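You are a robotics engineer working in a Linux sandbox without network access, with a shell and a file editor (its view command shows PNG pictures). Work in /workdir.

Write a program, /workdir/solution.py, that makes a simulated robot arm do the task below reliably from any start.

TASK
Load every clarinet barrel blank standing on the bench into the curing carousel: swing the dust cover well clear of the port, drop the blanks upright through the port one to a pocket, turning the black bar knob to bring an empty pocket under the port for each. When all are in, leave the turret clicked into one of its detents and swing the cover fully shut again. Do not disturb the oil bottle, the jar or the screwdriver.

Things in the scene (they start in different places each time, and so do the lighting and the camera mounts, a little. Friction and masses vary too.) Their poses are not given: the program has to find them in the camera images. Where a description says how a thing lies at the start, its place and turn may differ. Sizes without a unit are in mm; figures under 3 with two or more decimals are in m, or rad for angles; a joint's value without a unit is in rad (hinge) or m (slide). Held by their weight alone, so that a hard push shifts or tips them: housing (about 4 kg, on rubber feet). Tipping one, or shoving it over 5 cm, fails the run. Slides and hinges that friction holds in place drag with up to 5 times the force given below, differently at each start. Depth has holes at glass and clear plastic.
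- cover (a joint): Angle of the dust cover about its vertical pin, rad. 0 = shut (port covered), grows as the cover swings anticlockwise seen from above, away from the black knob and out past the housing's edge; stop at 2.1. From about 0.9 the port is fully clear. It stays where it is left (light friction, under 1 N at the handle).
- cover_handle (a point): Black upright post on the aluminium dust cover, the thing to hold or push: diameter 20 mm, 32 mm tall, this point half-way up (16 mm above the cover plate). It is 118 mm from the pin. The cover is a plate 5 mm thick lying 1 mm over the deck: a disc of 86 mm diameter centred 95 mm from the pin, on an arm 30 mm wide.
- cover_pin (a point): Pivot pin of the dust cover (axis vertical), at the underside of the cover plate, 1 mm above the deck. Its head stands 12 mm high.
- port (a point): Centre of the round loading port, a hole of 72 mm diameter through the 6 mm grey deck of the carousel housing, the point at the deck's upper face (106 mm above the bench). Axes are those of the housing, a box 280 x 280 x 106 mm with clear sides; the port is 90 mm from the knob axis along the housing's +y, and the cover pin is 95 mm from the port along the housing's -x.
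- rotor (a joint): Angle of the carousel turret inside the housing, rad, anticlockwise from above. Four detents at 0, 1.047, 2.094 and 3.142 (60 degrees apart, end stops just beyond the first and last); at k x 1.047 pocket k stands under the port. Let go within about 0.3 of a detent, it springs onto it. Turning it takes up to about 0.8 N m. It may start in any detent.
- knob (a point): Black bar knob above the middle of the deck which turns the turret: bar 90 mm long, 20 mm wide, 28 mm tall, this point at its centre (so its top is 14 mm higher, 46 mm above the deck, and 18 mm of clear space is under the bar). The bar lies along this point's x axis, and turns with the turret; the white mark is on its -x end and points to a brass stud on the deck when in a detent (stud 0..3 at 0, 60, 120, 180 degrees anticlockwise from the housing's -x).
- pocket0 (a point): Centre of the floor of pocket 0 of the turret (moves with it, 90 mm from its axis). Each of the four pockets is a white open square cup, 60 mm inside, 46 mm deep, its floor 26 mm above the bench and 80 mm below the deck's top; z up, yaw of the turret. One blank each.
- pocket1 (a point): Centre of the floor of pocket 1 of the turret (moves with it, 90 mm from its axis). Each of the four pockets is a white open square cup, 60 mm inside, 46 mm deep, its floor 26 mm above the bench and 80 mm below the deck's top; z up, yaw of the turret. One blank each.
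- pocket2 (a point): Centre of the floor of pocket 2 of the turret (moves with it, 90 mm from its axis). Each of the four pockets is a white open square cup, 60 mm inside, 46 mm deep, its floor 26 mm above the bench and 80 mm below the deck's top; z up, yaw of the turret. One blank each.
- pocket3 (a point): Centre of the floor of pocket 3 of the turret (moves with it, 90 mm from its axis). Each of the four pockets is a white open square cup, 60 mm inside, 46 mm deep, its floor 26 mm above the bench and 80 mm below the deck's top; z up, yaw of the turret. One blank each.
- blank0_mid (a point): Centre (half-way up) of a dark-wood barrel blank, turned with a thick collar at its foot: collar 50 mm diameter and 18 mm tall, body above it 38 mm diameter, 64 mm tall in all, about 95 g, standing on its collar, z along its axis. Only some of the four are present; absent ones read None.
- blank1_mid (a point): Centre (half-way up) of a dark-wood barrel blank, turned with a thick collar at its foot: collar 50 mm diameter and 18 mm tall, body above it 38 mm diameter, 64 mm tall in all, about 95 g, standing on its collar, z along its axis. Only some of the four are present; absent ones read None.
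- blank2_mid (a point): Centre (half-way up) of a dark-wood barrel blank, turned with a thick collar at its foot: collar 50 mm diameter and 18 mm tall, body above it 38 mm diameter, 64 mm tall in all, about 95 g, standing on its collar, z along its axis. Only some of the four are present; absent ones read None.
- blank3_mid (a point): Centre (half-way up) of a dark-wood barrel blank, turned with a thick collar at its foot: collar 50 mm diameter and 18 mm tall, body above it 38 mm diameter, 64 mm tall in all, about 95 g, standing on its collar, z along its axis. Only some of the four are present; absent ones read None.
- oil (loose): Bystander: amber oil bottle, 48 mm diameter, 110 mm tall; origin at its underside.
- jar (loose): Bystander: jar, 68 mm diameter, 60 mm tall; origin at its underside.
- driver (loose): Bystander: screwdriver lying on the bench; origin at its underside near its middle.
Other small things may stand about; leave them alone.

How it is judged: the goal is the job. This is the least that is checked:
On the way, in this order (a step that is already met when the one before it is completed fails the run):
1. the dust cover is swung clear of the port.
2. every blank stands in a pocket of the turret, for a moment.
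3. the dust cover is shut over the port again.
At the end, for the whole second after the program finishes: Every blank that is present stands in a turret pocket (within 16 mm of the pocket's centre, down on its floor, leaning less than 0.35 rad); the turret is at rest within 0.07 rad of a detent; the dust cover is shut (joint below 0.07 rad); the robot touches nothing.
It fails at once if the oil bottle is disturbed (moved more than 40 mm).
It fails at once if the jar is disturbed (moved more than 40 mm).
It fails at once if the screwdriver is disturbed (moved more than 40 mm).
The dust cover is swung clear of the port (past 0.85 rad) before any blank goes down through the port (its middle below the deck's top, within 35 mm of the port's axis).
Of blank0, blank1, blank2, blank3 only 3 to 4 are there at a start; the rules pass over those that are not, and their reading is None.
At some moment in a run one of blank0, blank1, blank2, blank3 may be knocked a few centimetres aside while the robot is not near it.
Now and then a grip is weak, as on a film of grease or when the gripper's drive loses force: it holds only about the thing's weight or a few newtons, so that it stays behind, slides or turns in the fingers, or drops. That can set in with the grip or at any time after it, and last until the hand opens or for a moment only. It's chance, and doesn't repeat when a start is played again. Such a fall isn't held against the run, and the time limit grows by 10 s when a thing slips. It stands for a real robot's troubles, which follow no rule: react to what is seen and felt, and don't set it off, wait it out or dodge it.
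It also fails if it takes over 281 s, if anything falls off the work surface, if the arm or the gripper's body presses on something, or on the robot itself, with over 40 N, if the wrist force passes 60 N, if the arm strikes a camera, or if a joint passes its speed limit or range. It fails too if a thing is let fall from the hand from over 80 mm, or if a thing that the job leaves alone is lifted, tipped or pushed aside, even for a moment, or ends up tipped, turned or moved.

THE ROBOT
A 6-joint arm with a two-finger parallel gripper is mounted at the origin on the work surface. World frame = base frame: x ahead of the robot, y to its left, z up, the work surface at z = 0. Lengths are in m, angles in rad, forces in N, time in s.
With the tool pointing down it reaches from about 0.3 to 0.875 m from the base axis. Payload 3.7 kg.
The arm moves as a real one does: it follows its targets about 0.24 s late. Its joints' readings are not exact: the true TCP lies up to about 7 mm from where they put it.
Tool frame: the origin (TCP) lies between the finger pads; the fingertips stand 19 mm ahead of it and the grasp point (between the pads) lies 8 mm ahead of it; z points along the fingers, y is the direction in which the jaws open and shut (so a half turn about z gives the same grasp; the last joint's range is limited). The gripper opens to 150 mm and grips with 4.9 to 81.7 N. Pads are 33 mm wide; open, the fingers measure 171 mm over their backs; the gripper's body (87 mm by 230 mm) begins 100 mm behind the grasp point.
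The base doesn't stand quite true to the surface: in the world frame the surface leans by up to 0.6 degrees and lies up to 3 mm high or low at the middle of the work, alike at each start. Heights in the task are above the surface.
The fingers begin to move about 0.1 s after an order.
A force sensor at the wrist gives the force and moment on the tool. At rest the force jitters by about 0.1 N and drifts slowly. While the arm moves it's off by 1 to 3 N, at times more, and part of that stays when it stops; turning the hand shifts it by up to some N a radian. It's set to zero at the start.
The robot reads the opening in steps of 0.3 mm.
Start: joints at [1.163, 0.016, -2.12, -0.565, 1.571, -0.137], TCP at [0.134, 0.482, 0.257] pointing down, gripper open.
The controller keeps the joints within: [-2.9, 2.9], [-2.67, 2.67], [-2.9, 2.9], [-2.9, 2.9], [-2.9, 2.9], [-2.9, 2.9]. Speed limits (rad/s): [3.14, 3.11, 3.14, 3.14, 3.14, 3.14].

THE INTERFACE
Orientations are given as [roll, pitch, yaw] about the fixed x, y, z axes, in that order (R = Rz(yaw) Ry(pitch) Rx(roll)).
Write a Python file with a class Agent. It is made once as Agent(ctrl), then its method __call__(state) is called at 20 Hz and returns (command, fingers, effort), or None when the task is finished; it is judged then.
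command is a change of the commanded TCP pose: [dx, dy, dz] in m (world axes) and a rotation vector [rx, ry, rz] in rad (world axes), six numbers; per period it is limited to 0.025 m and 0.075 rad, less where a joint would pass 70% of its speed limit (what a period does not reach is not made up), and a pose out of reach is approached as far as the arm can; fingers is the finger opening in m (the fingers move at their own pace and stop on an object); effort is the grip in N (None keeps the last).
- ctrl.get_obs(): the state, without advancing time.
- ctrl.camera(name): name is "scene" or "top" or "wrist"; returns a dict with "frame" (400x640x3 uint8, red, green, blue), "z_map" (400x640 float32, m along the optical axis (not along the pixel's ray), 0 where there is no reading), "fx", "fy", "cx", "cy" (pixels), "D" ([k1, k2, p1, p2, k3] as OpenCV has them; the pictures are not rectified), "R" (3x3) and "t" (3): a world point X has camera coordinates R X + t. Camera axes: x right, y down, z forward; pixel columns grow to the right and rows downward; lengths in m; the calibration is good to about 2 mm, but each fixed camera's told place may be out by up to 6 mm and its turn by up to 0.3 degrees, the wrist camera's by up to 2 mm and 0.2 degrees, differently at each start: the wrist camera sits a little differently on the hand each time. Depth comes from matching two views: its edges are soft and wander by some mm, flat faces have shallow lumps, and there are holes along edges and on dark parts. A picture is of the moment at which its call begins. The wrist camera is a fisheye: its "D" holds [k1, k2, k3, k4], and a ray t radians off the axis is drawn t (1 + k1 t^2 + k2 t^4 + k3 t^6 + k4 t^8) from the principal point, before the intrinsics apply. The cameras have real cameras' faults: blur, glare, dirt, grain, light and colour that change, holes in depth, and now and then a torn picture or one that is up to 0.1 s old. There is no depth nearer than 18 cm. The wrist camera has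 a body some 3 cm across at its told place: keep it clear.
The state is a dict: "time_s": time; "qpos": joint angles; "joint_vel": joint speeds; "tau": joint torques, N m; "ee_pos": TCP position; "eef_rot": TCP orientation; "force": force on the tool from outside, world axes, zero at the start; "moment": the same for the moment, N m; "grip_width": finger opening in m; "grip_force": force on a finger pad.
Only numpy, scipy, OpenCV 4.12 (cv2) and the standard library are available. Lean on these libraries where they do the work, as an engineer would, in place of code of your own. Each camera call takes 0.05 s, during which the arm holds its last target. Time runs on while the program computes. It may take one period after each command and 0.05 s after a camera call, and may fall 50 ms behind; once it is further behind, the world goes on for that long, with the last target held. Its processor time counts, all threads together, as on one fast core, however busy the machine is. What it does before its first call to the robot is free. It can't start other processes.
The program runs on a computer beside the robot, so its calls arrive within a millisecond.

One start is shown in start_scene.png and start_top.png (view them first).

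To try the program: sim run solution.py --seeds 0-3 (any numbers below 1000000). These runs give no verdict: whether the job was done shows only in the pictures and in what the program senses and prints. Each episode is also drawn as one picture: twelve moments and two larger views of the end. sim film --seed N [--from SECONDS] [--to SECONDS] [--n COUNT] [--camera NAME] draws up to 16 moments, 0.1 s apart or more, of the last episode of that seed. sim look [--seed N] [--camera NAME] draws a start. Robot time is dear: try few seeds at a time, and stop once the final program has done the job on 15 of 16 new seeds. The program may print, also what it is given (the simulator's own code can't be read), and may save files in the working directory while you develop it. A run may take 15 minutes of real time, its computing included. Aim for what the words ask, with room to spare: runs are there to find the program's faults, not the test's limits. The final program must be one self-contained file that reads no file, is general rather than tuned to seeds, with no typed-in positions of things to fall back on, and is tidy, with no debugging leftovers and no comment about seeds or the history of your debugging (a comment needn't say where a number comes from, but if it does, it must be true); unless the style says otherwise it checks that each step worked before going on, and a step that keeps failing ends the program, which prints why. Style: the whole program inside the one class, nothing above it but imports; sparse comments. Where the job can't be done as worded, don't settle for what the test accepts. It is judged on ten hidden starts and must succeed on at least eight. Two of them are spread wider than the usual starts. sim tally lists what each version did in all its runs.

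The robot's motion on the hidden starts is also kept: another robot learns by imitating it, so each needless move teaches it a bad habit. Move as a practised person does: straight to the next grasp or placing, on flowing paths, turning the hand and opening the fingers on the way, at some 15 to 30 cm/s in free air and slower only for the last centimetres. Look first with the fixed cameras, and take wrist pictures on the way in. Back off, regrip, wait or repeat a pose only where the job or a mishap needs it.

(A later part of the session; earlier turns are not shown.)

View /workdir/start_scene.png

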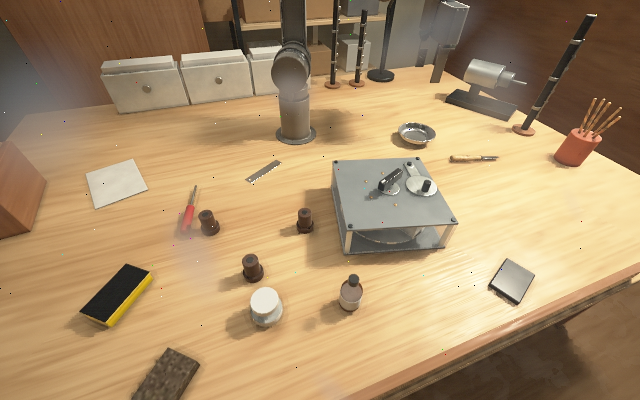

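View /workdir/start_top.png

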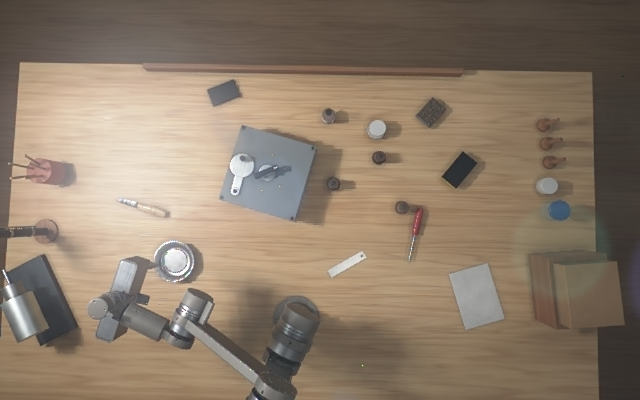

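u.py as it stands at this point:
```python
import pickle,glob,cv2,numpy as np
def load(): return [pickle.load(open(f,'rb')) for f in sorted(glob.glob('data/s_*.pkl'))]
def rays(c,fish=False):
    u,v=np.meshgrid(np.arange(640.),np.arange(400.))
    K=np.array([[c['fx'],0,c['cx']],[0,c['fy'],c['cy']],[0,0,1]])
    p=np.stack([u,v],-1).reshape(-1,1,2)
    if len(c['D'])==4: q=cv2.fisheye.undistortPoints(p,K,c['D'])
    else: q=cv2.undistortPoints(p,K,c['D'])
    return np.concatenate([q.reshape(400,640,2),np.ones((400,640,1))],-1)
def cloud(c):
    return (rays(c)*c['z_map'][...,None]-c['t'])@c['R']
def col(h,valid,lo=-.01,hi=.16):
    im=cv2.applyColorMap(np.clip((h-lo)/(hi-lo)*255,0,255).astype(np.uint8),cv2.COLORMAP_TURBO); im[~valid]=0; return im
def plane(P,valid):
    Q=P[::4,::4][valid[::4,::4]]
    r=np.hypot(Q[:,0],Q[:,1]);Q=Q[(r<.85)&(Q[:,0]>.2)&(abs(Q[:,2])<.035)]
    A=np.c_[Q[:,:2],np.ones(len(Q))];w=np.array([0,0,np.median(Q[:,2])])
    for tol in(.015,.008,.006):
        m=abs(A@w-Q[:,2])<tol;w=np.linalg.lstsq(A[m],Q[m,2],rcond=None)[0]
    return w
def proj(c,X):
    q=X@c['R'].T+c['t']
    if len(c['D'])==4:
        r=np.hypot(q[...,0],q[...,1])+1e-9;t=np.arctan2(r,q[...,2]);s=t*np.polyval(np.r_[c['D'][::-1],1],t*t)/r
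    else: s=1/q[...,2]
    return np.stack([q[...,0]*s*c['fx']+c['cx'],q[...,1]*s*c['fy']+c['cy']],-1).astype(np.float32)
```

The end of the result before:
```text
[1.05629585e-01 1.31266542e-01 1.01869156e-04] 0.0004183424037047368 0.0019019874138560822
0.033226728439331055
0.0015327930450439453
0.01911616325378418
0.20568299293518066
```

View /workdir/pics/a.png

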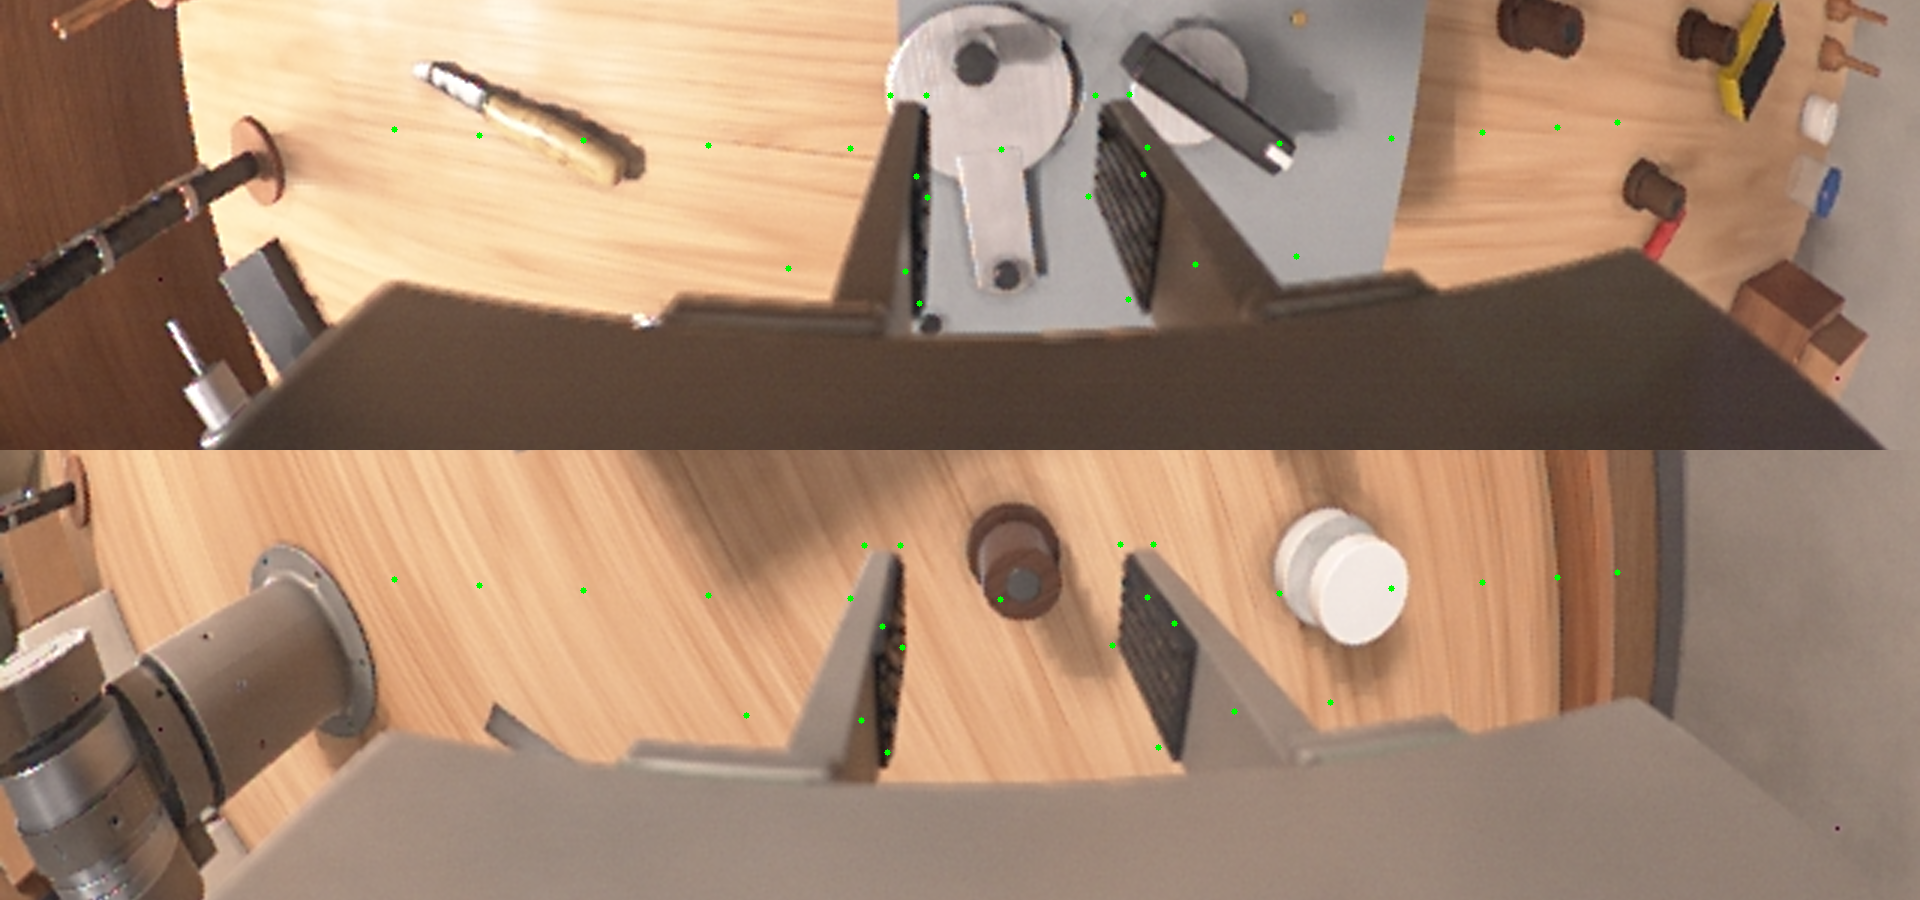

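```bash
cd /workdir; cat > solution.py <<'E'
import cv2
import numpy as np
from scipy.spatial.distance import cdist
from scipy.spatial.transform import Rotation


class Agent:
    """Loads the barrel blanks into the curing carousel.

    Every step is a generator that yields one command per period. A pose is
    [x, y, z, yaw, tilt] of the point between the fingertips; a "height" is
    measured from the bench.
    """

    class Mishap(Exception):
        """A step did not work: recover, look, and decide again."""

    class GiveUp(Exception):
        """The job cannot be finished."""

    # Housing, in its own frame.
    HALF = 0.14
    DECK = 0.106
    PORT = np.array([0.0, 0.09])
    PIN = np.array([-0.095, 0.09])
    HANDLE_RADIUS = 0.118
    HANDLE_TOP = 0.144
    KNOB_TOP = 0.152
    DETENT = np.pi / 3
    COVER_OPEN = 1.3

    # Blank.
    TALL = 0.064
    BODY = 0.038
    COLLAR = 0.05
    GRIP_DEPTH = 0.016
    SEATED_TOP = 0.09

    # Arm.
    PERIOD = 0.05
    TIP = 0.019
    LEAD = 0.11
    SPEED = 0.26
    ACCEL = 0.7
    TURN_RATE = 0.95
    WRIST_RANGE = 2.65
    REACH = 0.86
    WIDE = 0.064
    NARROW = 0.046

    MAX_FAILURES = 5

    def __init__(self, ctrl):
        self.ctrl = ctrl
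        self.rays = {}
        self.offset = {}
        self.seen = {key: [] for key in ("housing", "cover", "rotor", "port", "blank", "held")}
        self.housing = None
        self.cover = 0.0
        self.rotor = None
        self.full = set()
        self.unchecked = False
        self.blanks = []
        self.to_load = 0
        self.clutter = np.zeros((0, 3))
        self.holding = False
        self.opening = 0.15
        self.effort = 15.0
        self.job = self.run()

    def __call__(self, state):
        self.state = state
        try:
            command = next(self.job)
        except StopIteration:
            return None
        except self.GiveUp as why:
            print(f"Giving up: {why}")
            return None
        return command, self.opening, self.effort

    # ------------------------------------------------------------------ the job

    def run(self):
        self.sent = self.state["ee_pos"].copy(), Rotation.from_euler("xyz", self.state["eef_rot"])
        self.pose = np.r_[self.sent[0] + self.sent[1].apply([0, 0, self.TIP]), self.state["eef_rot"][2], 0.0]
        self.rest_force = self.state["force"].copy()
        self.first_look()
        failures = {}
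        while True:
            step = self.next_step()
            if step is None:
                print(f"Done: {len(self.full)} blanks loaded, turret in a detent, cover shut.")
                return
            try:
                yield from step()
            except self.Mishap as why:
                print(f"{self.state['time_s']:.1f} s, {step.__name__}: {why}")
                key = step.__name__, len(self.full)
                failures[key] = failures.get(key, 0) + 1
                if failures[key] >= self.MAX_FAILURES:
                    raise self.GiveUp(f"{step.__name__} keeps failing ({why})")
                yield from self.recover()

    def next_step(self):
        if self.to_load and self.cover < 1.05:
            return self.open_cover
        if self.pocket() is None or (self.to_load and self.pocket() in self.full):
            return self.turn_turret
        if self.to_load:
            return self.load_blank
        if self.cover > 0.035:
            return self.shut_cover
        return None

    def pocket(self):
        """The pocket under the port, or None between detents."""
        if self.rotor is None:
            return None
        k = int(round(self.rotor / self.DETENT))
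        return k if abs(self.rotor - k * self.DETENT) < 0.055 else None

    def detents_ahead(self):
        """Rotor angles for the remaining blanks, in the order with least turning."""
        now = self.rotor / self.DETENT
        empty = [k for k in range(4) if k not in self.full]
        count = min(self.to_load, len(empty))
        if not count:
            return [np.clip(round(now), 0, 3) * self.DETENT]
        runs = [empty[i:i + count] for i in range(len(empty) - count + 1)]
        runs += [run[::-1] for run in runs]
        orders = [sorted(run, key=lambda k: abs(k - now) > 0.1) for run in runs]
        best = min(orders, key=lambda order: np.abs(np.diff([now] + order)).sum())
        return [k * self.DETENT for k in best]

    def open_cover(self):
        yield from self.swing_cover(self.COVER_OPEN)

    def shut_cover(self):
        yield from self.swing_cover(0.0)
        self.opening = self.NARROW
        yield from self.travel(lambda: self.pose_here + [0, 0, 0.06], self.pose[3], lift=0.04,
                               ready=lambda: self.agreed("cover", 0.02) is not None)
        yield from self.wait(0.2)
        if self.cover > 0.035:
            raise self.Mishap("the cover is not fully shut")

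    def swing_cover(self, target):
        def grip_point():
            return self.on_housing(self.handle(self.cover), self.HANDLE_TOP - 0.022)

        yaw = self.nearest_yaw(self.housing[2] + self.cover, grip_point(), [target - self.cover])
        self.opening = self.NARROW
        yield from self.travel(grip_point, yaw, drop=0.036, ready=lambda: self.surveyed("cover"))
        yield from self.grip(0.02, 8.0, "cover handle")

        pin = self.on_housing(self.PIN, self.HANDLE_TOP - 0.022)
        arm = self.pose[:2] - pin[:2]
        start = self.wrap(np.arctan2(arm[1], arm[0]) - self.housing[2])
        base = self.pose.copy()

        def swung(angle):
            xy = pin[:2] + self.turned(arm, angle - start)
            return np.r_[xy, base[2] + (xy - base[:2]) @ self.housing[4:], base[3] + angle - start, 0.0]

        short = 0.03 if target == 0 else target
        yield from self.follow(np.array([swung(a) for a in np.linspace(start, short, 60)]), limit=22.0)
        if target == 0:
            yield from self.wait(0.1)
            for angle in np.arange(short, -0.03, -0.004):
                if (self.state["force"] - self.rest_force)[:2] @ self.turned([0, 1], self.housing[2]) > 7.0:
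                    self.halt()
                    break
                yield self.step(swung(angle))
        self.cover = target
        self.seen["cover"] = []
        yield from self.release(self.NARROW, self.HANDLE_TOP)
        self.pose_here = self.pose[:3].copy()

    def turn_turret(self):
        if self.rotor is None:
            raise self.Mishap("the knob has not been seen")

        def grip_point():
            return self.on_housing([0, 0], self.KNOB_TOP - 0.022)

        ahead = self.detents_ahead()
        believed = self.rotor
        yaw = self.nearest_yaw(self.housing[2] + believed, grip_point(), np.subtract(ahead, believed))
        self.opening = self.NARROW
        yield from self.travel(grip_point, yaw, drop=0.036, ready=lambda: self.surveyed("rotor"))
        yield from self.grip(0.02, 60.0, "knob")

        start = believed + self.wrap(self.pose[3] - self.housing[2] - believed, np.pi)
        path = self.pose + np.linspace(0, ahead[0] - start, 40)[:, None] * [0, 0, 0, 1, 0]
        rest_torque = self.state["moment"][2]
        give = np.zeros(5)
        clock, times = 0.0, self.pace(path)
        self.seen["rotor"], self.seen["port"] = [], []
        while clock < times[-1] + 0.1:
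            clock += self.PERIOD
            push = self.state["force"] - self.rest_force
            give[:2] += 1e-5 * (push[:2] - np.clip(push[:2], -3.0, 3.0))
            yield self.step(self.pose_at(path, times, clock) + give)
            if np.linalg.norm(push) > 35.0 or abs(self.state["moment"][2] - rest_torque) > 2.2:
                self.halt()
                raise self.Mishap("the turret is jammed")
        if self.state["grip_width"] > 0.023:
            raise self.Mishap("the knob slipped in the fingers")
        self.rotor = ahead[0]
        yield from self.release(self.WIDE if self.to_load else self.NARROW, self.KNOB_TOP)

    def load_blank(self):
        self.survey()
        if not self.blanks:
            raise self.Mishap("a blank is missing")
        foot = yield from self.pick()
        yield from self.insert(foot)

    def pick(self):
        port = self.on_housing(self.PORT, 0)
        foot = min(self.blanks, key=lambda b: np.linalg.norm(b[:2] - port[:2]))
        self.blanks = [b for b in self.blanks if b is not foot]
        self.seen["blank"] = []

        def where():
            return np.median(self.seen["blank"][-3:], axis=0) if len(self.seen["blank"]) > 1 else foot

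        def spot(pic):
            found = self.find_blank(pic, where())
            if found is not None:
                self.seen["blank"].append(found)

        up = np.array([0, 0, self.TALL - self.GRIP_DEPTH])
        self.opening = self.WIDE
        arrived = False
        while not arrived:
            foot = where()
            yaw = self.clear_yaw(foot + up, self.WIDE)
            arrived = yield from self.travel(lambda: where() + up, yaw, drop=self.GRIP_DEPTH + 0.014, spot=spot,
                                             ready=lambda: self.agreed("blank", 0.003) is not None)
        yield from self.grip(self.BODY, 15.0, "blank")
        self.holding = True
        self.seen["held"] = []
        return self.pose[:3] - up

    def insert(self, foot):
        def release_point():
            held = np.median(self.seen["held"][-7:], axis=0) if len(self.seen["held"]) > 2 else np.zeros(2)
            return self.on_housing(self.PORT, self.DECK + 0.005) - np.r_[self.turned(held, yaw), 0]

        def spot(pic):
            held = self.find_held(pic)
            if held is not None:
                self.seen["held"].append(held)

        yaw = self.pose[3]
        after = self.rotor if self.to_load > 1 else self.cover
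        yaw = self.clear_yaw(release_point(), 0.052, self.housing[2] + after)
        self.seen["housing"] = self.seen["housing"][-2:]
        self.exit = 0.01
        yield from self.travel(release_point, yaw, drop=self.TALL - self.GRIP_DEPTH + 0.018, spot=spot,
                               ready=lambda: self.agreed("housing", 0.002) is not None)
        yield from self.wait(0.05)
        self.holding = False
        self.full.add(self.pocket())
        self.to_load -= 1
        self.unchecked = True
        self.seen["port"] = []
        yield from self.release(0.052, self.DECK + 0.01)

    def recover(self):
        raise self.GiveUp("no recovery yet")
        yield

    def surveyed(self, part):
        return (not self.unchecked and self.agreed("housing", 0.002) is not None
                and self.agreed(part, 0.04) is not None)

    # ------------------------------------------------------------------ motion

    exit = 0.0

    def step(self, pose, dt=PERIOD):
        """The command for a pose, led a little to make up for the arm's lag."""
        ahead = pose + (pose - self.pose) * self.LEAD / dt
        self.pose = pose
        turn = Rotation.from_euler("xyz", [np.pi, ahead[4], ahead[3]])
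        move = ahead[:3] - turn.apply([0, 0, self.TIP]) - self.sent[0]
        spin = (turn * self.sent[1].inv()).as_rotvec()
        scale = 1 / max(1.0, np.linalg.norm(move) / 0.022, np.linalg.norm(spin) / 0.074)
        self.sent = self.sent[0] + move * scale, Rotation.from_rotvec(spin * scale) * self.sent[1]
        return np.r_[move, spin] * scale

    def wait(self, seconds):
        for _ in range(round(seconds / self.PERIOD)):
            yield self.step(self.pose)

    def halt(self):
        """Bring the target back to where the hand is."""
        turn = Rotation.from_euler("xyz", self.state["eef_rot"])
        _, tilt, yaw = self.state["eef_rot"]
        yaw = self.pose[3] + self.wrap(yaw - self.pose[3])
        self.pose = np.r_[self.state["ee_pos"] + turn.apply([0, 0, self.TIP]), yaw, tilt]

    def grip(self, width, effort, what):
        self.opening, self.effort = width - 0.012, effort
        yield from self.wait(0.15)
        self.rest_force = self.state["force"].copy()
        for _ in range(16):
            before = self.state["grip_width"]
            yield from self.wait(self.PERIOD)
            if before - self.state["grip_width"] < 0.001 and before < width + 0.004:
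                break
        if abs(self.state["grip_width"] - width) > 0.004:
            raise self.Mishap(f"missed the {what}")

    def release(self, opening, top):
        before = self.state["grip_width"]
        self.opening = opening
        self.exit = top + 0.012 - self.pose[2] + self.bench_z(self.pose)
        for _ in range(12):
            yield from self.wait(self.PERIOD)
            if self.state["grip_width"] > before + 0.007:
                return
        raise self.Mishap("the fingers did not open")

    def pace(self, path, slow=0.0):
        """Times for the poses of a path, from rest to rest."""
        steps = np.diff(path * [1, 1, 1, 0.2, 0.3], axis=0)
        ds = np.linalg.norm(steps, axis=1) + 1e-9
        heading = steps / ds[:, None]
        bend = np.linalg.norm(np.diff(heading, axis=0), axis=1) / (ds[1:] + ds[:-1]) * 2
        cap = np.minimum(self.SPEED / (np.linalg.norm(heading[:, :3], axis=1) + 1e-6),
                         self.TURN_RATE / (np.linalg.norm(heading[:, 3:] / [0.2, 0.2], axis=1) + 1e-6))
        cap = np.r_[0, np.minimum(cap[1:], np.sqrt(1.2 / (bend + 1e-6))), 0]
        s = np.r_[0, np.cumsum(ds)]
        cap = np.where(s > s[-1] - slow, np.minimum(cap, 0.07), cap)
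        speed = np.sqrt((cap ** 2 + 2 * self.ACCEL * np.abs(s[:, None] - s)).min(axis=1))
        return np.r_[0, np.cumsum(2 * ds / (speed[1:] + speed[:-1]))]

    @staticmethod
    def pose_at(path, times, clock):
        return np.array([np.interp(clock, times, column) for column in path.T])

    def follow(self, path, limit=10.0):
        clock, times = 0.0, self.pace(path)
        while clock < times[-1]:
            clock += self.PERIOD
            yield self.step(self.pose_at(path, times, clock))
            self.feel(limit)

    def feel(self, limit):
        if np.linalg.norm(self.state["force"] - self.rest_force) > limit:
            self.halt()
            raise self.Mishap("the hand bumped into something")
        if self.holding and self.state["grip_width"] < self.BODY - 0.006:
            raise self.Mishap("the blank slipped out of the fingers")

    def travel(self, aim, yaw, drop=0.0, lift=None, spot=None, ready=None):
        """Arch over to aim(), which the wrist pictures refine on the way.

        The last `drop` is vertical and is begun only once ready(). Returns
        False if the goal has moved so far that the path must be planned anew.
        """
        goal = aim()
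        path, progress, gate = self.route(np.r_[goal, yaw, 0.0], self.exit if lift is None else lift, drop)
        times = self.pace(path, slow=min(drop, 0.016))
        self.exit = 0.0
        self.rest_force = self.state["force"].copy()
        shift, error = np.zeros(3), np.zeros(3)
        clock, tick, waited = 0.0, 0, 0
        while clock < times[-1] or np.linalg.norm(error) > 0.0003:
            looking = self.pose[2] > goal[2] + drop / 2 or clock < times[gate] + 0.1
            if looking and tick % 2 == 1:
                pic = self.look("wrist")
                self.inspect(pic)
                if spot:
                    spot(pic)
            tick += 1
            dt = 1.5 * self.PERIOD if looking else self.PERIOD
            error = aim() - goal - shift
            if clock < times[gate] and np.linalg.norm(aim() - goal) > 0.025 and spot and not self.holding:
                return False
            if clock <= times[gate] < clock + dt and not (ready() and np.linalg.norm(error) < 0.004):
                clock = times[gate]
                waited += 1
                if waited > 24:
                    raise self.Mishap("no clear view of the goal")
            else:
                clock += dt
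            shift += 0.5 * error / max(1.0, np.linalg.norm(error) / 0.01)
            pose = self.pose_at(path, times, clock)
            pose[:3] += shift * np.interp(clock, times, progress)
            yield self.step(pose, dt)
            self.feel(10.0)
            self.rest_force += 0.1 * (self.state["force"] - self.rest_force)
        return True

    def route(self, goal, lift, drop):
        """The shortest clear arch with upright ends: poses, share of the way, first pose of the descent."""
        u = np.linspace(0, 1, 50)
        share = u * u * (3 - 2 * u)
        arch = self.pose + share[:, None] * (goal - self.pose)

        solid = self.obstacles()
        gap = cdist(arch[:, :2], solid[:, :2])
        keep = np.minimum(0.05 if self.holding else 0.058, np.minimum(gap[0], gap[-1]) - 0.003)
        turning = np.minimum(share, 1 - share) * abs(goal[3] - self.pose[3]) > 0.2
        near = (gap < keep) | ((gap < 0.048) & turning[:, None])
        hang = self.TALL - self.GRIP_DEPTH if self.holding else 0.0
        floor = np.where(near, solid[:, 2], -1.0).max(axis=1) + hang + 0.014

        # Cubic Bezier heights: each end has a straight run and a handle length.
        run, handle = (g.reshape(-1, 1) for g in np.meshgrid(
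            [0, 0.008, 0.02, 0.04, 0.06, 0.08, 0.1, 0.13], [0.012, 0.025, 0.045, 0.07, 0.1, 0.14, 0.19, 0.25]))
        rising = (self.pose[2] + lift + run) * (1 - share) + handle * 3 * u * (1 - u) ** 2
        falling = (goal[2] + drop + run) * share + handle * 3 * u * u * (1 - u)
        z = rising[:, None] + falling
        across = np.linalg.norm(goal[:2] - self.pose[:2])
        extra = (run + 0.002 * across / handle).ravel()
        cost = np.hypot(np.diff(z), across * np.diff(share)).sum(axis=2) + extra[:, None] + extra
        cost += 100 * np.maximum(floor - z, 0).max(axis=2)
        arch[:, 2] = z[np.unravel_index(cost.argmin(), cost.shape)]

        def straight(a, b):
            return np.linspace(a, b, int(abs(a[2] - b[2]) / 0.003) + 1, endpoint=False)[:int(abs(a[2] - b[2]) > 1e-6) * 999]

        head, tail = straight(self.pose, arch[0]), straight(goal, arch[-1])[::-1]
        path = np.vstack([head, arch, tail])
        progress = np.r_[np.zeros(len(head)), share, np.ones(len(tail))]
        return path, progress, len(head) + len(arch) - 1

    def obstacles(self):
        """Points on top of everything that stands on the bench."""
        side = np.linspace(-self.HALF, self.HALF, 25)
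        deck = np.stack(np.meshgrid(side, side), axis=-1).reshape(-1, 2)
        if self.rotor is None:
            knob = np.vstack([self.ring(0.046), self.ring(0.02)])
        else:
            bar = np.stack(np.meshgrid(np.linspace(-0.045, 0.045, 10), [-0.01, 0.01]), axis=-1).reshape(-1, 2)
            knob = self.turned(bar, self.rotor)
        parts = [self.on_housing(deck, self.DECK + 0.004), self.on_housing(knob, self.KNOB_TOP),
                 self.on_housing(self.handle(self.cover) + self.ring(0.01), self.HANDLE_TOP),
                 self.on_housing(self.PIN + self.ring(0.008), self.DECK + 0.013), self.clutter]
        parts += [foot + np.c_[self.ring(self.BODY / 2), np.full(16, self.TALL)] for foot in self.blanks]
        return np.vstack(parts)

    def wrist_angle(self, point, yaw):
        """About where the last joint would be with the hand at this point and yaw."""
        def base_angle(p):
            return np.arctan2(p[1], p[0]) - np.arcsin(0.068 / np.hypot(p[0], p[1]))

        return base_angle(point) - yaw

    def nearest_yaw(self, yaw, point, turns):
        """Of the equivalent yaws, the nearest that leaves the wrist room for these turns."""
        options = self.pose[3] + self.wrap(yaw - self.pose[3], np.pi) + np.pi * np.arange(-2, 3)
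        over = np.abs(self.wrist_angle(point, options[:, None] + np.r_[0, turns])) > self.WRIST_RANGE
        cost = np.abs(options - self.pose[3]) + 100 * over[:, :2].any(axis=1) + 2.5 * over.any(axis=1)
        return options[cost.argmin()]

    def clear_yaw(self, point, opening, then=None):
        """A yaw that keeps the open fingers off their neighbours and needs little turning."""
        solid = self.obstacles()
        rel = solid[solid[:, 2] > point[2] + (0.004 if self.holding else -0.012), :2] - point[:2]
        rel = rel[np.linalg.norm(rel, axis=1) < 0.09]
        options = self.pose[3] + np.arange(-32, 33) * 0.1
        if then is not None:
            options = np.r_[options, self.pose[3] + self.wrap(then - self.pose[3], np.pi)]
        cost = np.abs(options - self.pose[3]) + 100 * (np.abs(self.wrist_angle(point, options)) > self.WRIST_RANGE)
        if then is not None:
            cost += 1.2 * np.abs(self.wrap(options - then, np.pi))
        for i, yaw in enumerate(options if len(rel) else []):
            outside = np.abs(self.turned(rel, -yaw)) - [0.0165, opening / 2 + 0.012]
            room = np.linalg.norm(np.maximum(outside, 0), axis=1).min()
            cost[i] += 250 * max(0.0, (0.01 if self.holding else 0.022) - room)
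        return options[cost.argmin()]

    # ------------------------------------------------------------------ geometry

    @staticmethod
    def wrap(angle, period=2 * np.pi):
        return (angle + period / 2) % period - period / 2

    @staticmethod
    def turned(xy, angle):
        c, s = np.cos(angle), np.sin(angle)
        return np.asarray(xy) @ np.array([[c, s], [-s, c]])

    @staticmethod
    def ring(radius, count=16):
        angles = np.arange(count) * 2 * np.pi / count
        return radius * np.c_[np.cos(angles), np.sin(angles)]

    def handle(self, angle):
        return self.PIN + self.HANDLE_RADIUS * np.stack([np.cos(angle), np.sin(angle)], axis=-1)

    def bench_z(self, point, housing=None):
        housing = self.housing if housing is None else housing
        return housing[3] + (point[..., :2] - housing[:2]) @ housing[4:]

    def on_housing(self, xy, height, housing=None):
        """World points from the housing's frame; a housing is [x, y, yaw, bench z, bench slopes]."""
        housing = self.housing if housing is None else housing
        xy = housing[:2] + self.turned(xy, housing[2])
        return np.concatenate([xy, (self.bench_z(xy, housing) + height)[..., None]], axis=-1)

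    # ------------------------------------------------------------------ pictures

    def look(self, name):
        """A picture with its point cloud, the bench's plane and each pixel's height."""
        tool = self.ctrl.get_obs() if name == "wrist" else None
        pic = self.ctrl.camera(name)
        pic["name"] = name
        pic["K"] = np.array([[pic["fx"], 0, pic["cx"]], [0, pic["fy"], pic["cy"]], [0, 0, 1]])
        pic["eye"] = -pic["R"].T @ pic["t"]
        if name not in self.rays:
            pixels = np.dstack(np.meshgrid(np.arange(640), np.arange(400))).astype(np.float32).reshape(-1, 1, 2)
            undistort = cv2.fisheye.undistortPoints if name == "wrist" else cv2.undistortPoints
            rays = undistort(pixels, pic["K"], pic["D"]).reshape(400, 640, 2)
            self.rays[name] = np.dstack([rays, np.ones((400, 640), np.float32)])
        depth = cv2.medianBlur(pic["z_map"], 5 if name == "top" else 3)
        colour = pic["frame"].astype(np.float32)
        if tool:
            pic["tool"] = tool["ee_pos"], Rotation.from_euler("xyz", tool["eef_rot"])
            hand = self.hand_mask(pic, tool["grip_width"])
            depth[hand], colour[hand] = 0, np.nan
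        depth[depth == 0] = np.nan
        pic["colour"] = colour
        pic["grey"] = cv2.cvtColor(colour, cv2.COLOR_RGB2GRAY)
        pic["xyz"] = cv2.transform(self.rays[name] * cv2.merge([depth] * 3), np.c_[pic["R"].T, pic["eye"]])

        points = pic["xyz"][::6, ::6].reshape(-1, 3).astype(float)
        centre, radius = (pic["eye"][:2], 0.33) if tool else (np.zeros(2), self.REACH)
        points = points[np.linalg.norm(points[:, :2] - centre, axis=1) < radius]
        level = points[:, 2] - self.DECK * (points[:, 2] > self.DECK / 2) * bool(tool)
        basis = np.c_[points[:, :2], np.ones(len(points))]
        plane = np.zeros(3)
        for tolerance in (0.025, 0.008, 0.003 if tool else 0.006):
            flat = np.abs(basis @ plane - level) < tolerance
            if flat.sum() > 30:
                plane = np.linalg.lstsq(basis[flat], level[flat], rcond=None)[0]
        pic["plane"] = plane
        pic["height"] = cv2.transform(pic["xyz"], np.array([[-plane[0], -plane[1], 1, -plane[2]]]))
        return pic

    def hand_mask(self, pic, width):
        mask = np.zeros((400, 640), np.uint8)
        mask[270:] = 1
        origin, turn = pic["tool"]
        for side in (-1, 1):
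            corners = [(x, side * (width / 2 + y), z) for x in (-0.017, 0.017)
                       for y, z in ((-0.001, 0.02), (0.011, 0.02), (-0.001, -0.08), (0.016, -0.08))]
            outline = self.project(pic, turn.apply(corners) + origin).round().astype(np.int32)
            cv2.fillConvexPoly(mask, cv2.convexHull(outline), 1)
        return mask > 0

    @staticmethod
    def project(pic, points):
        seen = points.reshape(-1, 3) @ pic["R"].T + pic["t"]
        flat = seen[:, None, :2] / np.maximum(seen[:, None, 2:], 1e-3)
        return cv2.fisheye.distortPoints(flat, pic["K"], pic["D"]).reshape(points.shape[:-1] + (2,))

    def sample(self, pic, points, *layers):
        """What the wrist picture shows towards these world points; NaN where it is blind."""
        pixels = self.project(pic, points).astype(np.float32).reshape(len(points), -1, 2)
        return [cv2.remap(pic[layer], pixels, None, cv2.INTER_NEAREST if layer == "height" else cv2.INTER_LINEAR,
                          borderValue=[np.nan] * 3).reshape(points.shape[:-1] + pic[layer].shape[2:])
                for layer in layers]

    def edges(self, pic, points, normals, span, darker_inside=False):
        """Distance along each normal to the strongest edge nearby; NaN where there is none."""
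        pitch = 0.0005
        out = np.arange(-span - 0.002, span + 0.00201, pitch)
        along = np.cross([0, 0, 1], normals)[:, None, None] * np.linspace(-0.002, 0.002, 4)[:, None]
        strips = points[:, None, None] + normals[:, None, None] * out[:, None, None] + along
        profile = self.sample(pic, strips, "colour")[0].mean(axis=2)
        change = profile[:, 4:] - profile[:, :-4]
        strength = np.maximum(change.sum(axis=2), 0) if darker_inside else np.abs(change).sum(axis=2)
        visible = np.isfinite(strength).all(axis=1)
        strength = np.nan_to_num(strength)
        peak = strength[:, 2:-2].argmax(axis=1) + 2
        window = peak[:, None] + np.arange(-2, 3)
        weight = np.take_along_axis(strength, window, axis=1)
        clear = visible & (weight[:, 2] > 12) & (weight[:, 2] >= weight.max(axis=1))
        weight = weight - weight.min(axis=1, keepdims=True) + 1e-6
        return np.where(clear, (out[window + 2] * weight).sum(axis=1) / weight.sum(axis=1), np.nan)

    @staticmethod
    def fit(basis, offsets):
        """Robust least squares: the solution and which rows agree with it."""
        known = np.isfinite(offsets)
        offsets = np.nan_to_num(offsets)
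        solution = np.zeros(basis.shape[1])
        for scale in (0.01, 0.003, 0.002, 0.001, 0.001, 0.0006, 0.0006):
            weight = known / (1 + ((basis @ solution - offsets) / scale) ** 2)
            solution = np.linalg.lstsq(basis * weight[:, None], offsets * weight, rcond=1e-3)[0]
        return solution, known & (np.abs(basis @ solution - offsets) < 0.001)

    def agreed(self, key, tolerance):
        """The median of the latest sightings, once most of them agree."""
        latest = np.array(self.seen[key][-5 if key == "housing" else -3:], ndmin=1)
        if len(latest) < 2:
            return None
        middle = np.median(latest, axis=0)
        errors = np.abs(latest - middle).reshape(len(latest), -1)[:, :2].max(axis=1)
        return middle if (errors < tolerance / 2).sum() >= max(2, (len(latest) + 1) // 2) else None

    # ------------------------------------------------------------------ fixed cameras

    def first_look(self):
        for _ in range(self.MAX_FAILURES):
            pics = [self.look(name) for name in ("scene", "top")]
            decks = [self.find_deck(pic) for pic in pics]
            self.deck_seen = {pic["name"]: deck[:2] for pic, deck in zip(pics, decks) if deck is not None}
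            if not self.deck_seen:
                continue
            pic, deck = next((pic, deck) for pic, deck in zip(pics, decks) if deck is not None)
            self.housing = np.r_[deck, pic["plane"] @ [deck[0], deck[1], 1], pic["plane"][:2]]
            self.map_bench(pics)
            if self.to_load >= 3:
                return
        raise self.GiveUp("cannot find the housing and at least three blanks")

    def plan_view(self, points, cell=0.005):
        """Occupancy of the bench seen from above, and each cell's x or y."""
        axis = np.arange(-self.REACH - 0.1, self.REACH + 0.1, cell)
        grid = np.zeros((len(axis), len(axis)), np.uint8)
        index = np.round((points[:, :2] - axis[0]) / cell).astype(int)
        index = index[((index >= 0) & (index < len(axis))).all(axis=1)]
        grid[index[:, 0], index[:, 1]] = 1
        return grid, axis

    def find_deck(self, pic):
        grid, axis = self.plan_view(pic["xyz"][np.abs(pic["height"] - self.DECK - 0.002) < 0.012])
        grid = cv2.morphologyEx(grid, cv2.MORPH_CLOSE, np.ones((3, 3)))
        grid = cv2.morphologyEx(grid, cv2.MORPH_OPEN, np.ones((7, 7)))
        for outline in cv2.findContours(grid, cv2.RETR_EXTERNAL, cv2.CHAIN_APPROX_NONE)[0]:
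            xy = axis[outline[:, 0, ::-1]]
            centre, size, angle = cv2.minAreaRect(xy.astype(np.float32))
            if np.abs(np.subtract(size, 2 * self.HALF)).max() > 0.035:
                continue
            # The cover and its handle stand proud of the deck on the port's side.
            yaws = self.wrap(np.radians(angle) + np.arange(4) * np.pi / 2)
            above = (pic["height"] > self.DECK - 0.015) & (pic["height"] < self.KNOB_TOP + 0.01)
            points, heights = pic["xyz"][above][:, :2], pic["height"][above]
            near = cdist([centre + self.turned([0.012, 0.098], yaw) for yaw in yaws], points) < 0.03
            proud = near @ (heights - self.DECK) / np.maximum(near.sum(axis=1), 1)
            self.proud = proud
            return np.r_[centre, yaws[proud.argmax()]]
        return None

    def in_robot_frame(self, pic, points):
        """Fixed-camera points, shifted so that the housing is where the wrist camera has it."""
        return points[..., :2] + self.housing[:2] - self.deck_seen.get(pic["name"], self.housing[:2])

    def over_deck(self, xy, margin=0.0):
        return np.abs(self.turned(xy - self.housing[:2], -self.housing[2])).max(axis=-1) < self.HALF + margin

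    def map_bench(self, pics):
        """Find the standing blanks, and note everything else as clutter."""
        found = []
        for pic in pics:
            for xy in self.find_standing(pic, 0.0):
                xy = self.in_robot_frame(pic, xy)
                if not self.over_deck(xy) and all(np.linalg.norm(xy - b[:2]) > 0.04 for b in found):
                    found.append(np.r_[xy, self.bench_z(xy)])
        self.blanks = found
        self.to_load = min(max(self.to_load, len(found)), 4 - len(self.full))

        pic = pics[0]
        raised = (pic["height"] > 0.015) & (pic["height"] < 0.16)
        xy, height = self.in_robot_frame(pic, pic["xyz"][raised]), pic["height"][raised]
        other = ~self.over_deck(xy, 0.02) & (np.linalg.norm(xy, axis=1) < self.REACH + 0.1)
        for foot in found:
            other &= np.linalg.norm(xy - foot[:2], axis=1) > 0.034
        xy, height = xy[other], height[other]
        order = np.argsort(-height)
        order = order[np.unique(np.round(xy[order] / 0.008) @ [1, 1000], return_index=True)[1]]
        clutter = np.c_[xy[order], height[order] + self.bench_z(xy[order])]
        # Glass gives no depth: a bottle is wider than its cap.
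        caps = clutter[(height[order] > 0.09) & (np.linalg.norm(xy[order], axis=1) > 0.3)]
        caps = caps[cdist(caps[:, :2], [b[:2] for b in found] or [[0, 0]]).min(axis=1) < 0.3]
        self.clutter = np.vstack([clutter] + [caps + np.r_[xy, -0.02] for xy in self.ring(0.013, 6)])

    def survey(self):
        known = self.blanks
        self.map_bench([self.look("scene")])
        if len(self.blanks) < self.to_load:
            self.map_bench([self.look("scene"), self.look("top")])
        for foot in known:
            if len(self.blanks) < self.to_load and all(np.linalg.norm(foot - b) > 0.06 for b in self.blanks):
                self.blanks.append(foot)

    def find_standing(self, pic, base, around=None):
        """Centres of dark discs a blank's width across and a blank's height above `base`."""
        rise = pic["height"] - base - self.TALL
        tolerance = {"wrist": 0.005, "scene": 0.008, "top": 0.016}[pic["name"]]
        rows, columns = np.nonzero(np.abs(rise + tolerance / 4) < tolerance)
        points = pic["xyz"][rows, columns, :2]
        if around is not None:
            close = np.linalg.norm(points - around[:2], axis=1) < 0.11
            rows, columns, points = rows[close], columns[close], points[close]
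        grid, axis = self.plan_view(points)
        radius = np.hypot(*np.mgrid[-8:9, -8:9]) * 0.005
        disc, rim = radius < 0.017, (radius > 0.027) & (radius < 0.037)
        score = cv2.filter2D(grid, cv2.CV_32F, disc / disc.sum() - rim / rim.sum())
        taller = pic["xyz"][(rise > 0.025) & (rise < 0.06)][:, :2]
        found = []
        for _ in range(12):
            _, best, _, (j, i) = cv2.minMaxLoc(score)
            if best < 0.4:
                break
            cv2.circle(score, (j, i), 8, 0, -1)
            centre = axis[[i, j]]
            for _ in range(2):
                top = np.linalg.norm(points - centre, axis=1) < 0.024
                centre = points[top].mean(axis=0)
            row, column, size = int(rows[top].mean()), int(columns[top].mean()), 2 * np.ptp(columns[top]) + 1
            surroundings = pic["grey"][max(row - size, 0):row + size, max(column - size, 0):column + size]
            shade = np.nanmedian(pic["grey"][rows[top], columns[top]]) / np.nanpercentile(surroundings, 70)
            capped = (np.linalg.norm(taller - centre, axis=1) < 0.02).sum() > 3
            self.note(pic["name"], centre, best, shade, capped)
            if shade < 0.75 and not capped and 0.25 < np.linalg.norm(centre) < self.REACH + 0.02:
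                found.append(centre)
        return found

    def note(self, *args):
        pass

    # ------------------------------------------------------------------ wrist camera

    def inspect(self, pic):
        """Refine the housing's pose, and check cover, knob and port against what is believed."""
        if np.linalg.norm(pic["eye"][:2] - self.housing[:2]) > 0.26:
            return
        housing = self.find_housing(pic)
        if housing is None:
            return
        self.seen["housing"].append(housing)
        if len(self.seen["housing"]) > 2:
            self.housing = np.median(self.seen["housing"][-5:], axis=0)
        for key, find in (("cover", self.find_cover), ("rotor", self.find_rotor), ("port", self.find_port)):
            value = find(pic, housing)
            if value is not None:
                self.seen[key].append(value)

        cover, rotor, port = self.agreed("cover", 0.04), self.agreed("rotor", 0.04), self.agreed("port", 0.5)
        if cover is not None:
            believed, self.cover = self.cover, float(cover)
            if abs(cover - believed) > 0.3:
                raise self.Mishap("the cover is not where it should be")
        if rotor is not None:
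            believed, self.rotor = self.rotor, float(rotor)
            if believed is not None and abs(rotor - believed) > 0.1:
                raise self.Mishap("the knob is not where it should be")
        if port is not None and self.unchecked:
            self.unchecked = False
            if port != 1:
                raise self.Mishap("the blank is not seated in its pocket")

    def find_housing(self, pic):
        housing = self.housing.copy()
        housing[3:] = pic["plane"] @ [housing[0], housing[1], 1], *pic["plane"][:2]

        # Depth places the square roughly.
        cell, slack = 0.004, 8
        axis = np.arange(-35 - slack, 36 + slack) * cell
        grid = np.dstack(np.meshgrid(axis, axis, indexing="ij"))
        rise = self.sample(pic, self.on_housing(grid, self.DECK, housing), "height")[0] - self.DECK
        evidence = (np.abs(rise) < 0.008).astype(np.float32) - (rise < -0.02)
        if (evidence > 0).sum() < 600:
            return None
        score = cv2.matchTemplate(evidence, np.ones((71, 71), np.float32), cv2.TM_CCORR)
        shifts = np.dstack(np.mgrid[-slack:slack + 1, -slack:slack + 1])
        best = (score - 3 * np.linalg.norm(shifts, axis=2)).argmax()
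        housing[:2] += self.turned(shifts.reshape(-1, 2)[best] * cell, housing[2])

        # The colour edges place it finely, where no side wall shows below them.
        normals = np.repeat(self.ring(1.0, 4), 26, axis=0)
        along = np.tile(np.linspace(-0.128, 0.128, 26), 4)
        outline = self.HALF * normals + along[:, None] * self.turned(normals, np.pi / 2)
        for span in (0.008, 0.003):
            eye = self.turned(pic["eye"][:2] - housing[:2], -housing[2])
            outward = np.c_[self.turned(normals, housing[2]), np.zeros(len(normals))]
            offsets = self.edges(pic, self.on_housing(outline, self.DECK, housing), outward, span)
            offsets[normals @ eye > self.HALF + 0.02] = np.nan
            change, good = self.fit(np.c_[outward[:, :2], -along / self.HALF], offsets)
            housing[:3] += change / [1, 1, self.HALF]
        sides = good.reshape(2, 2, 26).sum(axis=(0, 2))
        self.note("housing", housing, good.reshape(4, 26).sum(axis=1), [np.nanmedian(o) if np.isfinite(o).any() else 0 for o in offsets.reshape(4, 26)])
        return housing if sides.min() >= 7 else None

    def support(self, pic, points, height):
        """How well depth and darkness agree with a black face at these points, per row."""
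        heights, grey = self.sample(pic, points, "height", "grey")
        evidence = (np.abs(heights - height) < 0.005) * 1.0 - (heights < height - 0.015)
        return evidence.mean(axis=1), grey

    def find_cover(self, pic, housing):
        angles = np.arange(-0.12, 2.2, 0.008)
        top = np.vstack([self.ring(0.008, 12), self.ring(0.004, 6)])
        score, _ = self.support(pic, self.on_housing(self.handle(angles)[:, None] + top, self.HANDLE_TOP, housing),
                                self.HANDLE_TOP)
        if score.max() < 0.6:
            return None
        best = (score > score.max() - 0.35) & (np.abs(angles - angles[score.argmax()]) < 0.1)
        return np.average(angles[best], weights=score[best])

    def find_rotor(self, pic, housing):
        angles = np.arange(0, np.pi, 0.04)
        bar = np.stack(np.meshgrid(np.r_[-0.04:-0.019:0.005, 0.02:0.041:0.005], [-0.007, 0, 0.007]), -1).reshape(-1, 2)
        faces = np.array([self.turned(bar, angle) for angle in angles])
        score, _ = self.support(pic, self.on_housing(faces, self.KNOB_TOP, housing), self.KNOB_TOP)
        if score.max() < 0.4:
            return None
        angle = np.angle(np.maximum(score - score.max() + 0.3, 0) @ np.exp(2j * angles)) / 2

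        along = np.tile(np.linspace(-0.04, 0.04, 17), 2)
        side = np.repeat([-1.0, 1.0], 17)
        outward = np.c_[self.turned(np.c_[0 * side, side], housing[2] + angle), 0 * side]
        points = self.on_housing(self.turned(np.c_[along, 0.01 * side], angle), self.KNOB_TOP, housing)
        offsets = self.edges(pic, points, outward, 0.004, darker_inside=True)
        offsets[np.einsum("ij,ij->i", pic["eye"] - points, outward) > 0.012] = np.nan
        change, good = self.fit(np.c_[side, side * along / 0.04], offsets)
        self.note("bar", angle, change, good.sum())
        if good.sum() < 8 or np.ptp(along[good]) < 0.045:
            return None
        angle += change[1] / 0.04

        if self.rotor is not None and abs(self.wrap(angle, np.pi)) < 0.3:
            return self.wrap(angle, np.pi) + np.pi * (self.rotor > np.pi / 2)
        if abs(self.wrap(angle, np.pi)) >= 0.3:
            return angle % np.pi
        # At the first and last detent only the white mark tells the two ends apart.
        angle = self.wrap(angle, np.pi)
        patch = np.stack(np.meshgrid([0.036, 0.039, 0.042], [-0.0015, 0, 0.0015]), -1).reshape(-1, 2)
        spots = self.turned(np.array([-patch, patch, patch * [0.4, 1]]), angle + 0.0)
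        spots = spots + self.turned([0, change[0]], angle)
        first, last, black = self.sample(pic, self.on_housing(spots, self.KNOB_TOP, housing), "grey")[0].mean(axis=1)
        self.note("mark", first, last, black)
        for turns, white, other in ((0, first, last), (1, last, first)):
            if white > 1.3 * black + 15 and not other > (white + black) / 2:
                return angle + turns * np.pi
        return None

    def find_port(self, pic, housing):
        """0: the pocket is empty, 1: a blank is seated in it, 2: something sticks out of the port."""
        if self.holding or self.cover < 1.0:
            return None
        port = self.on_housing(self.PORT, self.DECK, housing)
        if np.linalg.norm(pic["eye"][:2] - port[:2]) > 0.8 * (pic["eye"][2] - port[2]):
            return None
        disc = self.PORT + np.vstack([self.ring(0.004, 6), self.ring(0.008, 12), self.ring(0.012, 18)])
        heights = self.sample(pic, self.on_housing(disc, self.SEATED_TOP, housing), "height")[0]
        shares = np.array([heights < self.SEATED_TOP - 0.012, np.abs(heights - self.SEATED_TOP) < 0.006,
                           heights > self.DECK - 0.004]).mean(axis=1)
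        self.note("port", shares)
        return int(shares.argmax()) if shares.max() > max(0.3, 0.75 * shares.sum()) else None

    def find_collar(self, pic, foot, span):
        """A blank's foot, from the outline of its collar on the camera's side."""
        toward = pic["eye"][:2] - foot[:2]
        angles = np.arctan2(toward[1], toward[0]) + np.linspace(-1.4, 1.4, 29)
        normals = np.c_[np.cos(angles), np.sin(angles), 0 * angles]
        for span in (span, 0.003):
            offsets = self.edges(pic, foot + normals * self.COLLAR / 2, normals, span, darker_inside=True)
            change, good = self.fit(normals[:, :2], offsets)
            foot = foot + np.r_[change, 0]
        self.note("collar", foot, good.sum())
        return foot if good.sum() >= 13 else None

    def find_blank(self, pic, expected):
        if np.linalg.norm(pic["tool"][0][:2] - expected[:2]) > 0.16:
            return None
        base = self.DECK * self.over_deck(expected[:2])
        tops = [xy for xy in self.find_standing(pic, base, expected)
                if all(np.linalg.norm(xy - b[:2]) > 0.03 for b in self.blanks)]
        xy = min(tops, key=lambda xy: np.linalg.norm(xy - expected[:2]), default=expected[:2])
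        rough = np.r_[xy, pic["plane"] @ [xy[0], xy[1], 1] + base]
        foot = self.find_collar(pic, rough, 0.006)
        self.note("blank", rough, len(tops), foot)
        return rough if foot is None and tops else foot

    def find_held(self, pic):
        """How far the held blank's foot is from the hand's axis, in the hand's yaw frame."""
        origin, turn = pic["tool"]
        nominal = origin + turn.apply([0, 0, self.TIP - self.GRIP_DEPTH + self.TALL])
        foot = self.find_collar(pic, nominal, 0.006)
        return None if foot is None else self.turned((foot - nominal)[:2], -turn.as_euler("xyz")[2])
E
cat > off.py <<'E'
from u import *
from solution import Agent
import time
np.set_printoptions(precision=4,suppress=True,linewidth=200)
class C:
    def __init__(s,d): s.d=d;s.i=0
    def camera(s,n): return dict(s.d[n][s.i%len(s.d[n])])
    def get_obs(s): return s.d['st']
class A(Agent):
    def note(s,*a): print('    ',*[np.round(x,3) if not isinstance(x,str) and x is not None else x for x in a])
if __name__=='__main__':
  for i,d in enumerate(load()):
    a=A(C(d));t=time.time();a.first_look();print(i,a.housing,a.to_load,a.deck_seen,len(a.clutter),time.time()-t)
    for n in('scene','top'): print(a.find_deck(a.look(n)),a.proud*1000)
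E
python3 off.py
```

```text
Traceback (most recent call last):
numpy._core._exceptions._UFuncOutputCastingError: Cannot cast ufunc 'multiply' output from dtype('float64') to dtype('bool') with casting rule 'same_kind'

During handling of the above exception, another exception occurred:

Traceback (most recent call last):
  File "/workdir/off.py", line 13, in <module>
    a=A(C(d));t=time.time();a.first_look();print(i,a.housing,a.to_load,a.deck_seen,len(a.clutter),time.time()-t)
                            ~~~~~~~~~~~~^^
  File "/workdir/solution.py", line 621, in first_look
    self.map_bench(pics)
    ~~~~~~~~~~~~~~^^^^^^
  File "/workdir/solution.py", line 665, in map_bench
    for xy in self.find_standing(pic, 0.0):
              ~~~~~~~~~~~~~~~~~~^^^^^^^^^^
  File "/workdir/solution.py", line 724, in find_standing
    self.note(pic["name"], centre, best, shade, capped)
    ~~~~~~~~~^^^^^^^^^^^^^^^^^^^^^^^^^^^^^^^^^^^^^^^^^^
  File "/workdir/off.py", line 10, in note
    def note(s,*a): print('    ',*[np.round(x,3) if not isinstance(x,str) and x is not None else x for x in a])
                                   ~~~~~~~~^^^^^
numpy._core._exceptions._UFuncOutputCastingError: Cannot cast ufunc 'multiply' output from dtype('float64') to dtype('bool') with casting rule 'same_kind'
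```

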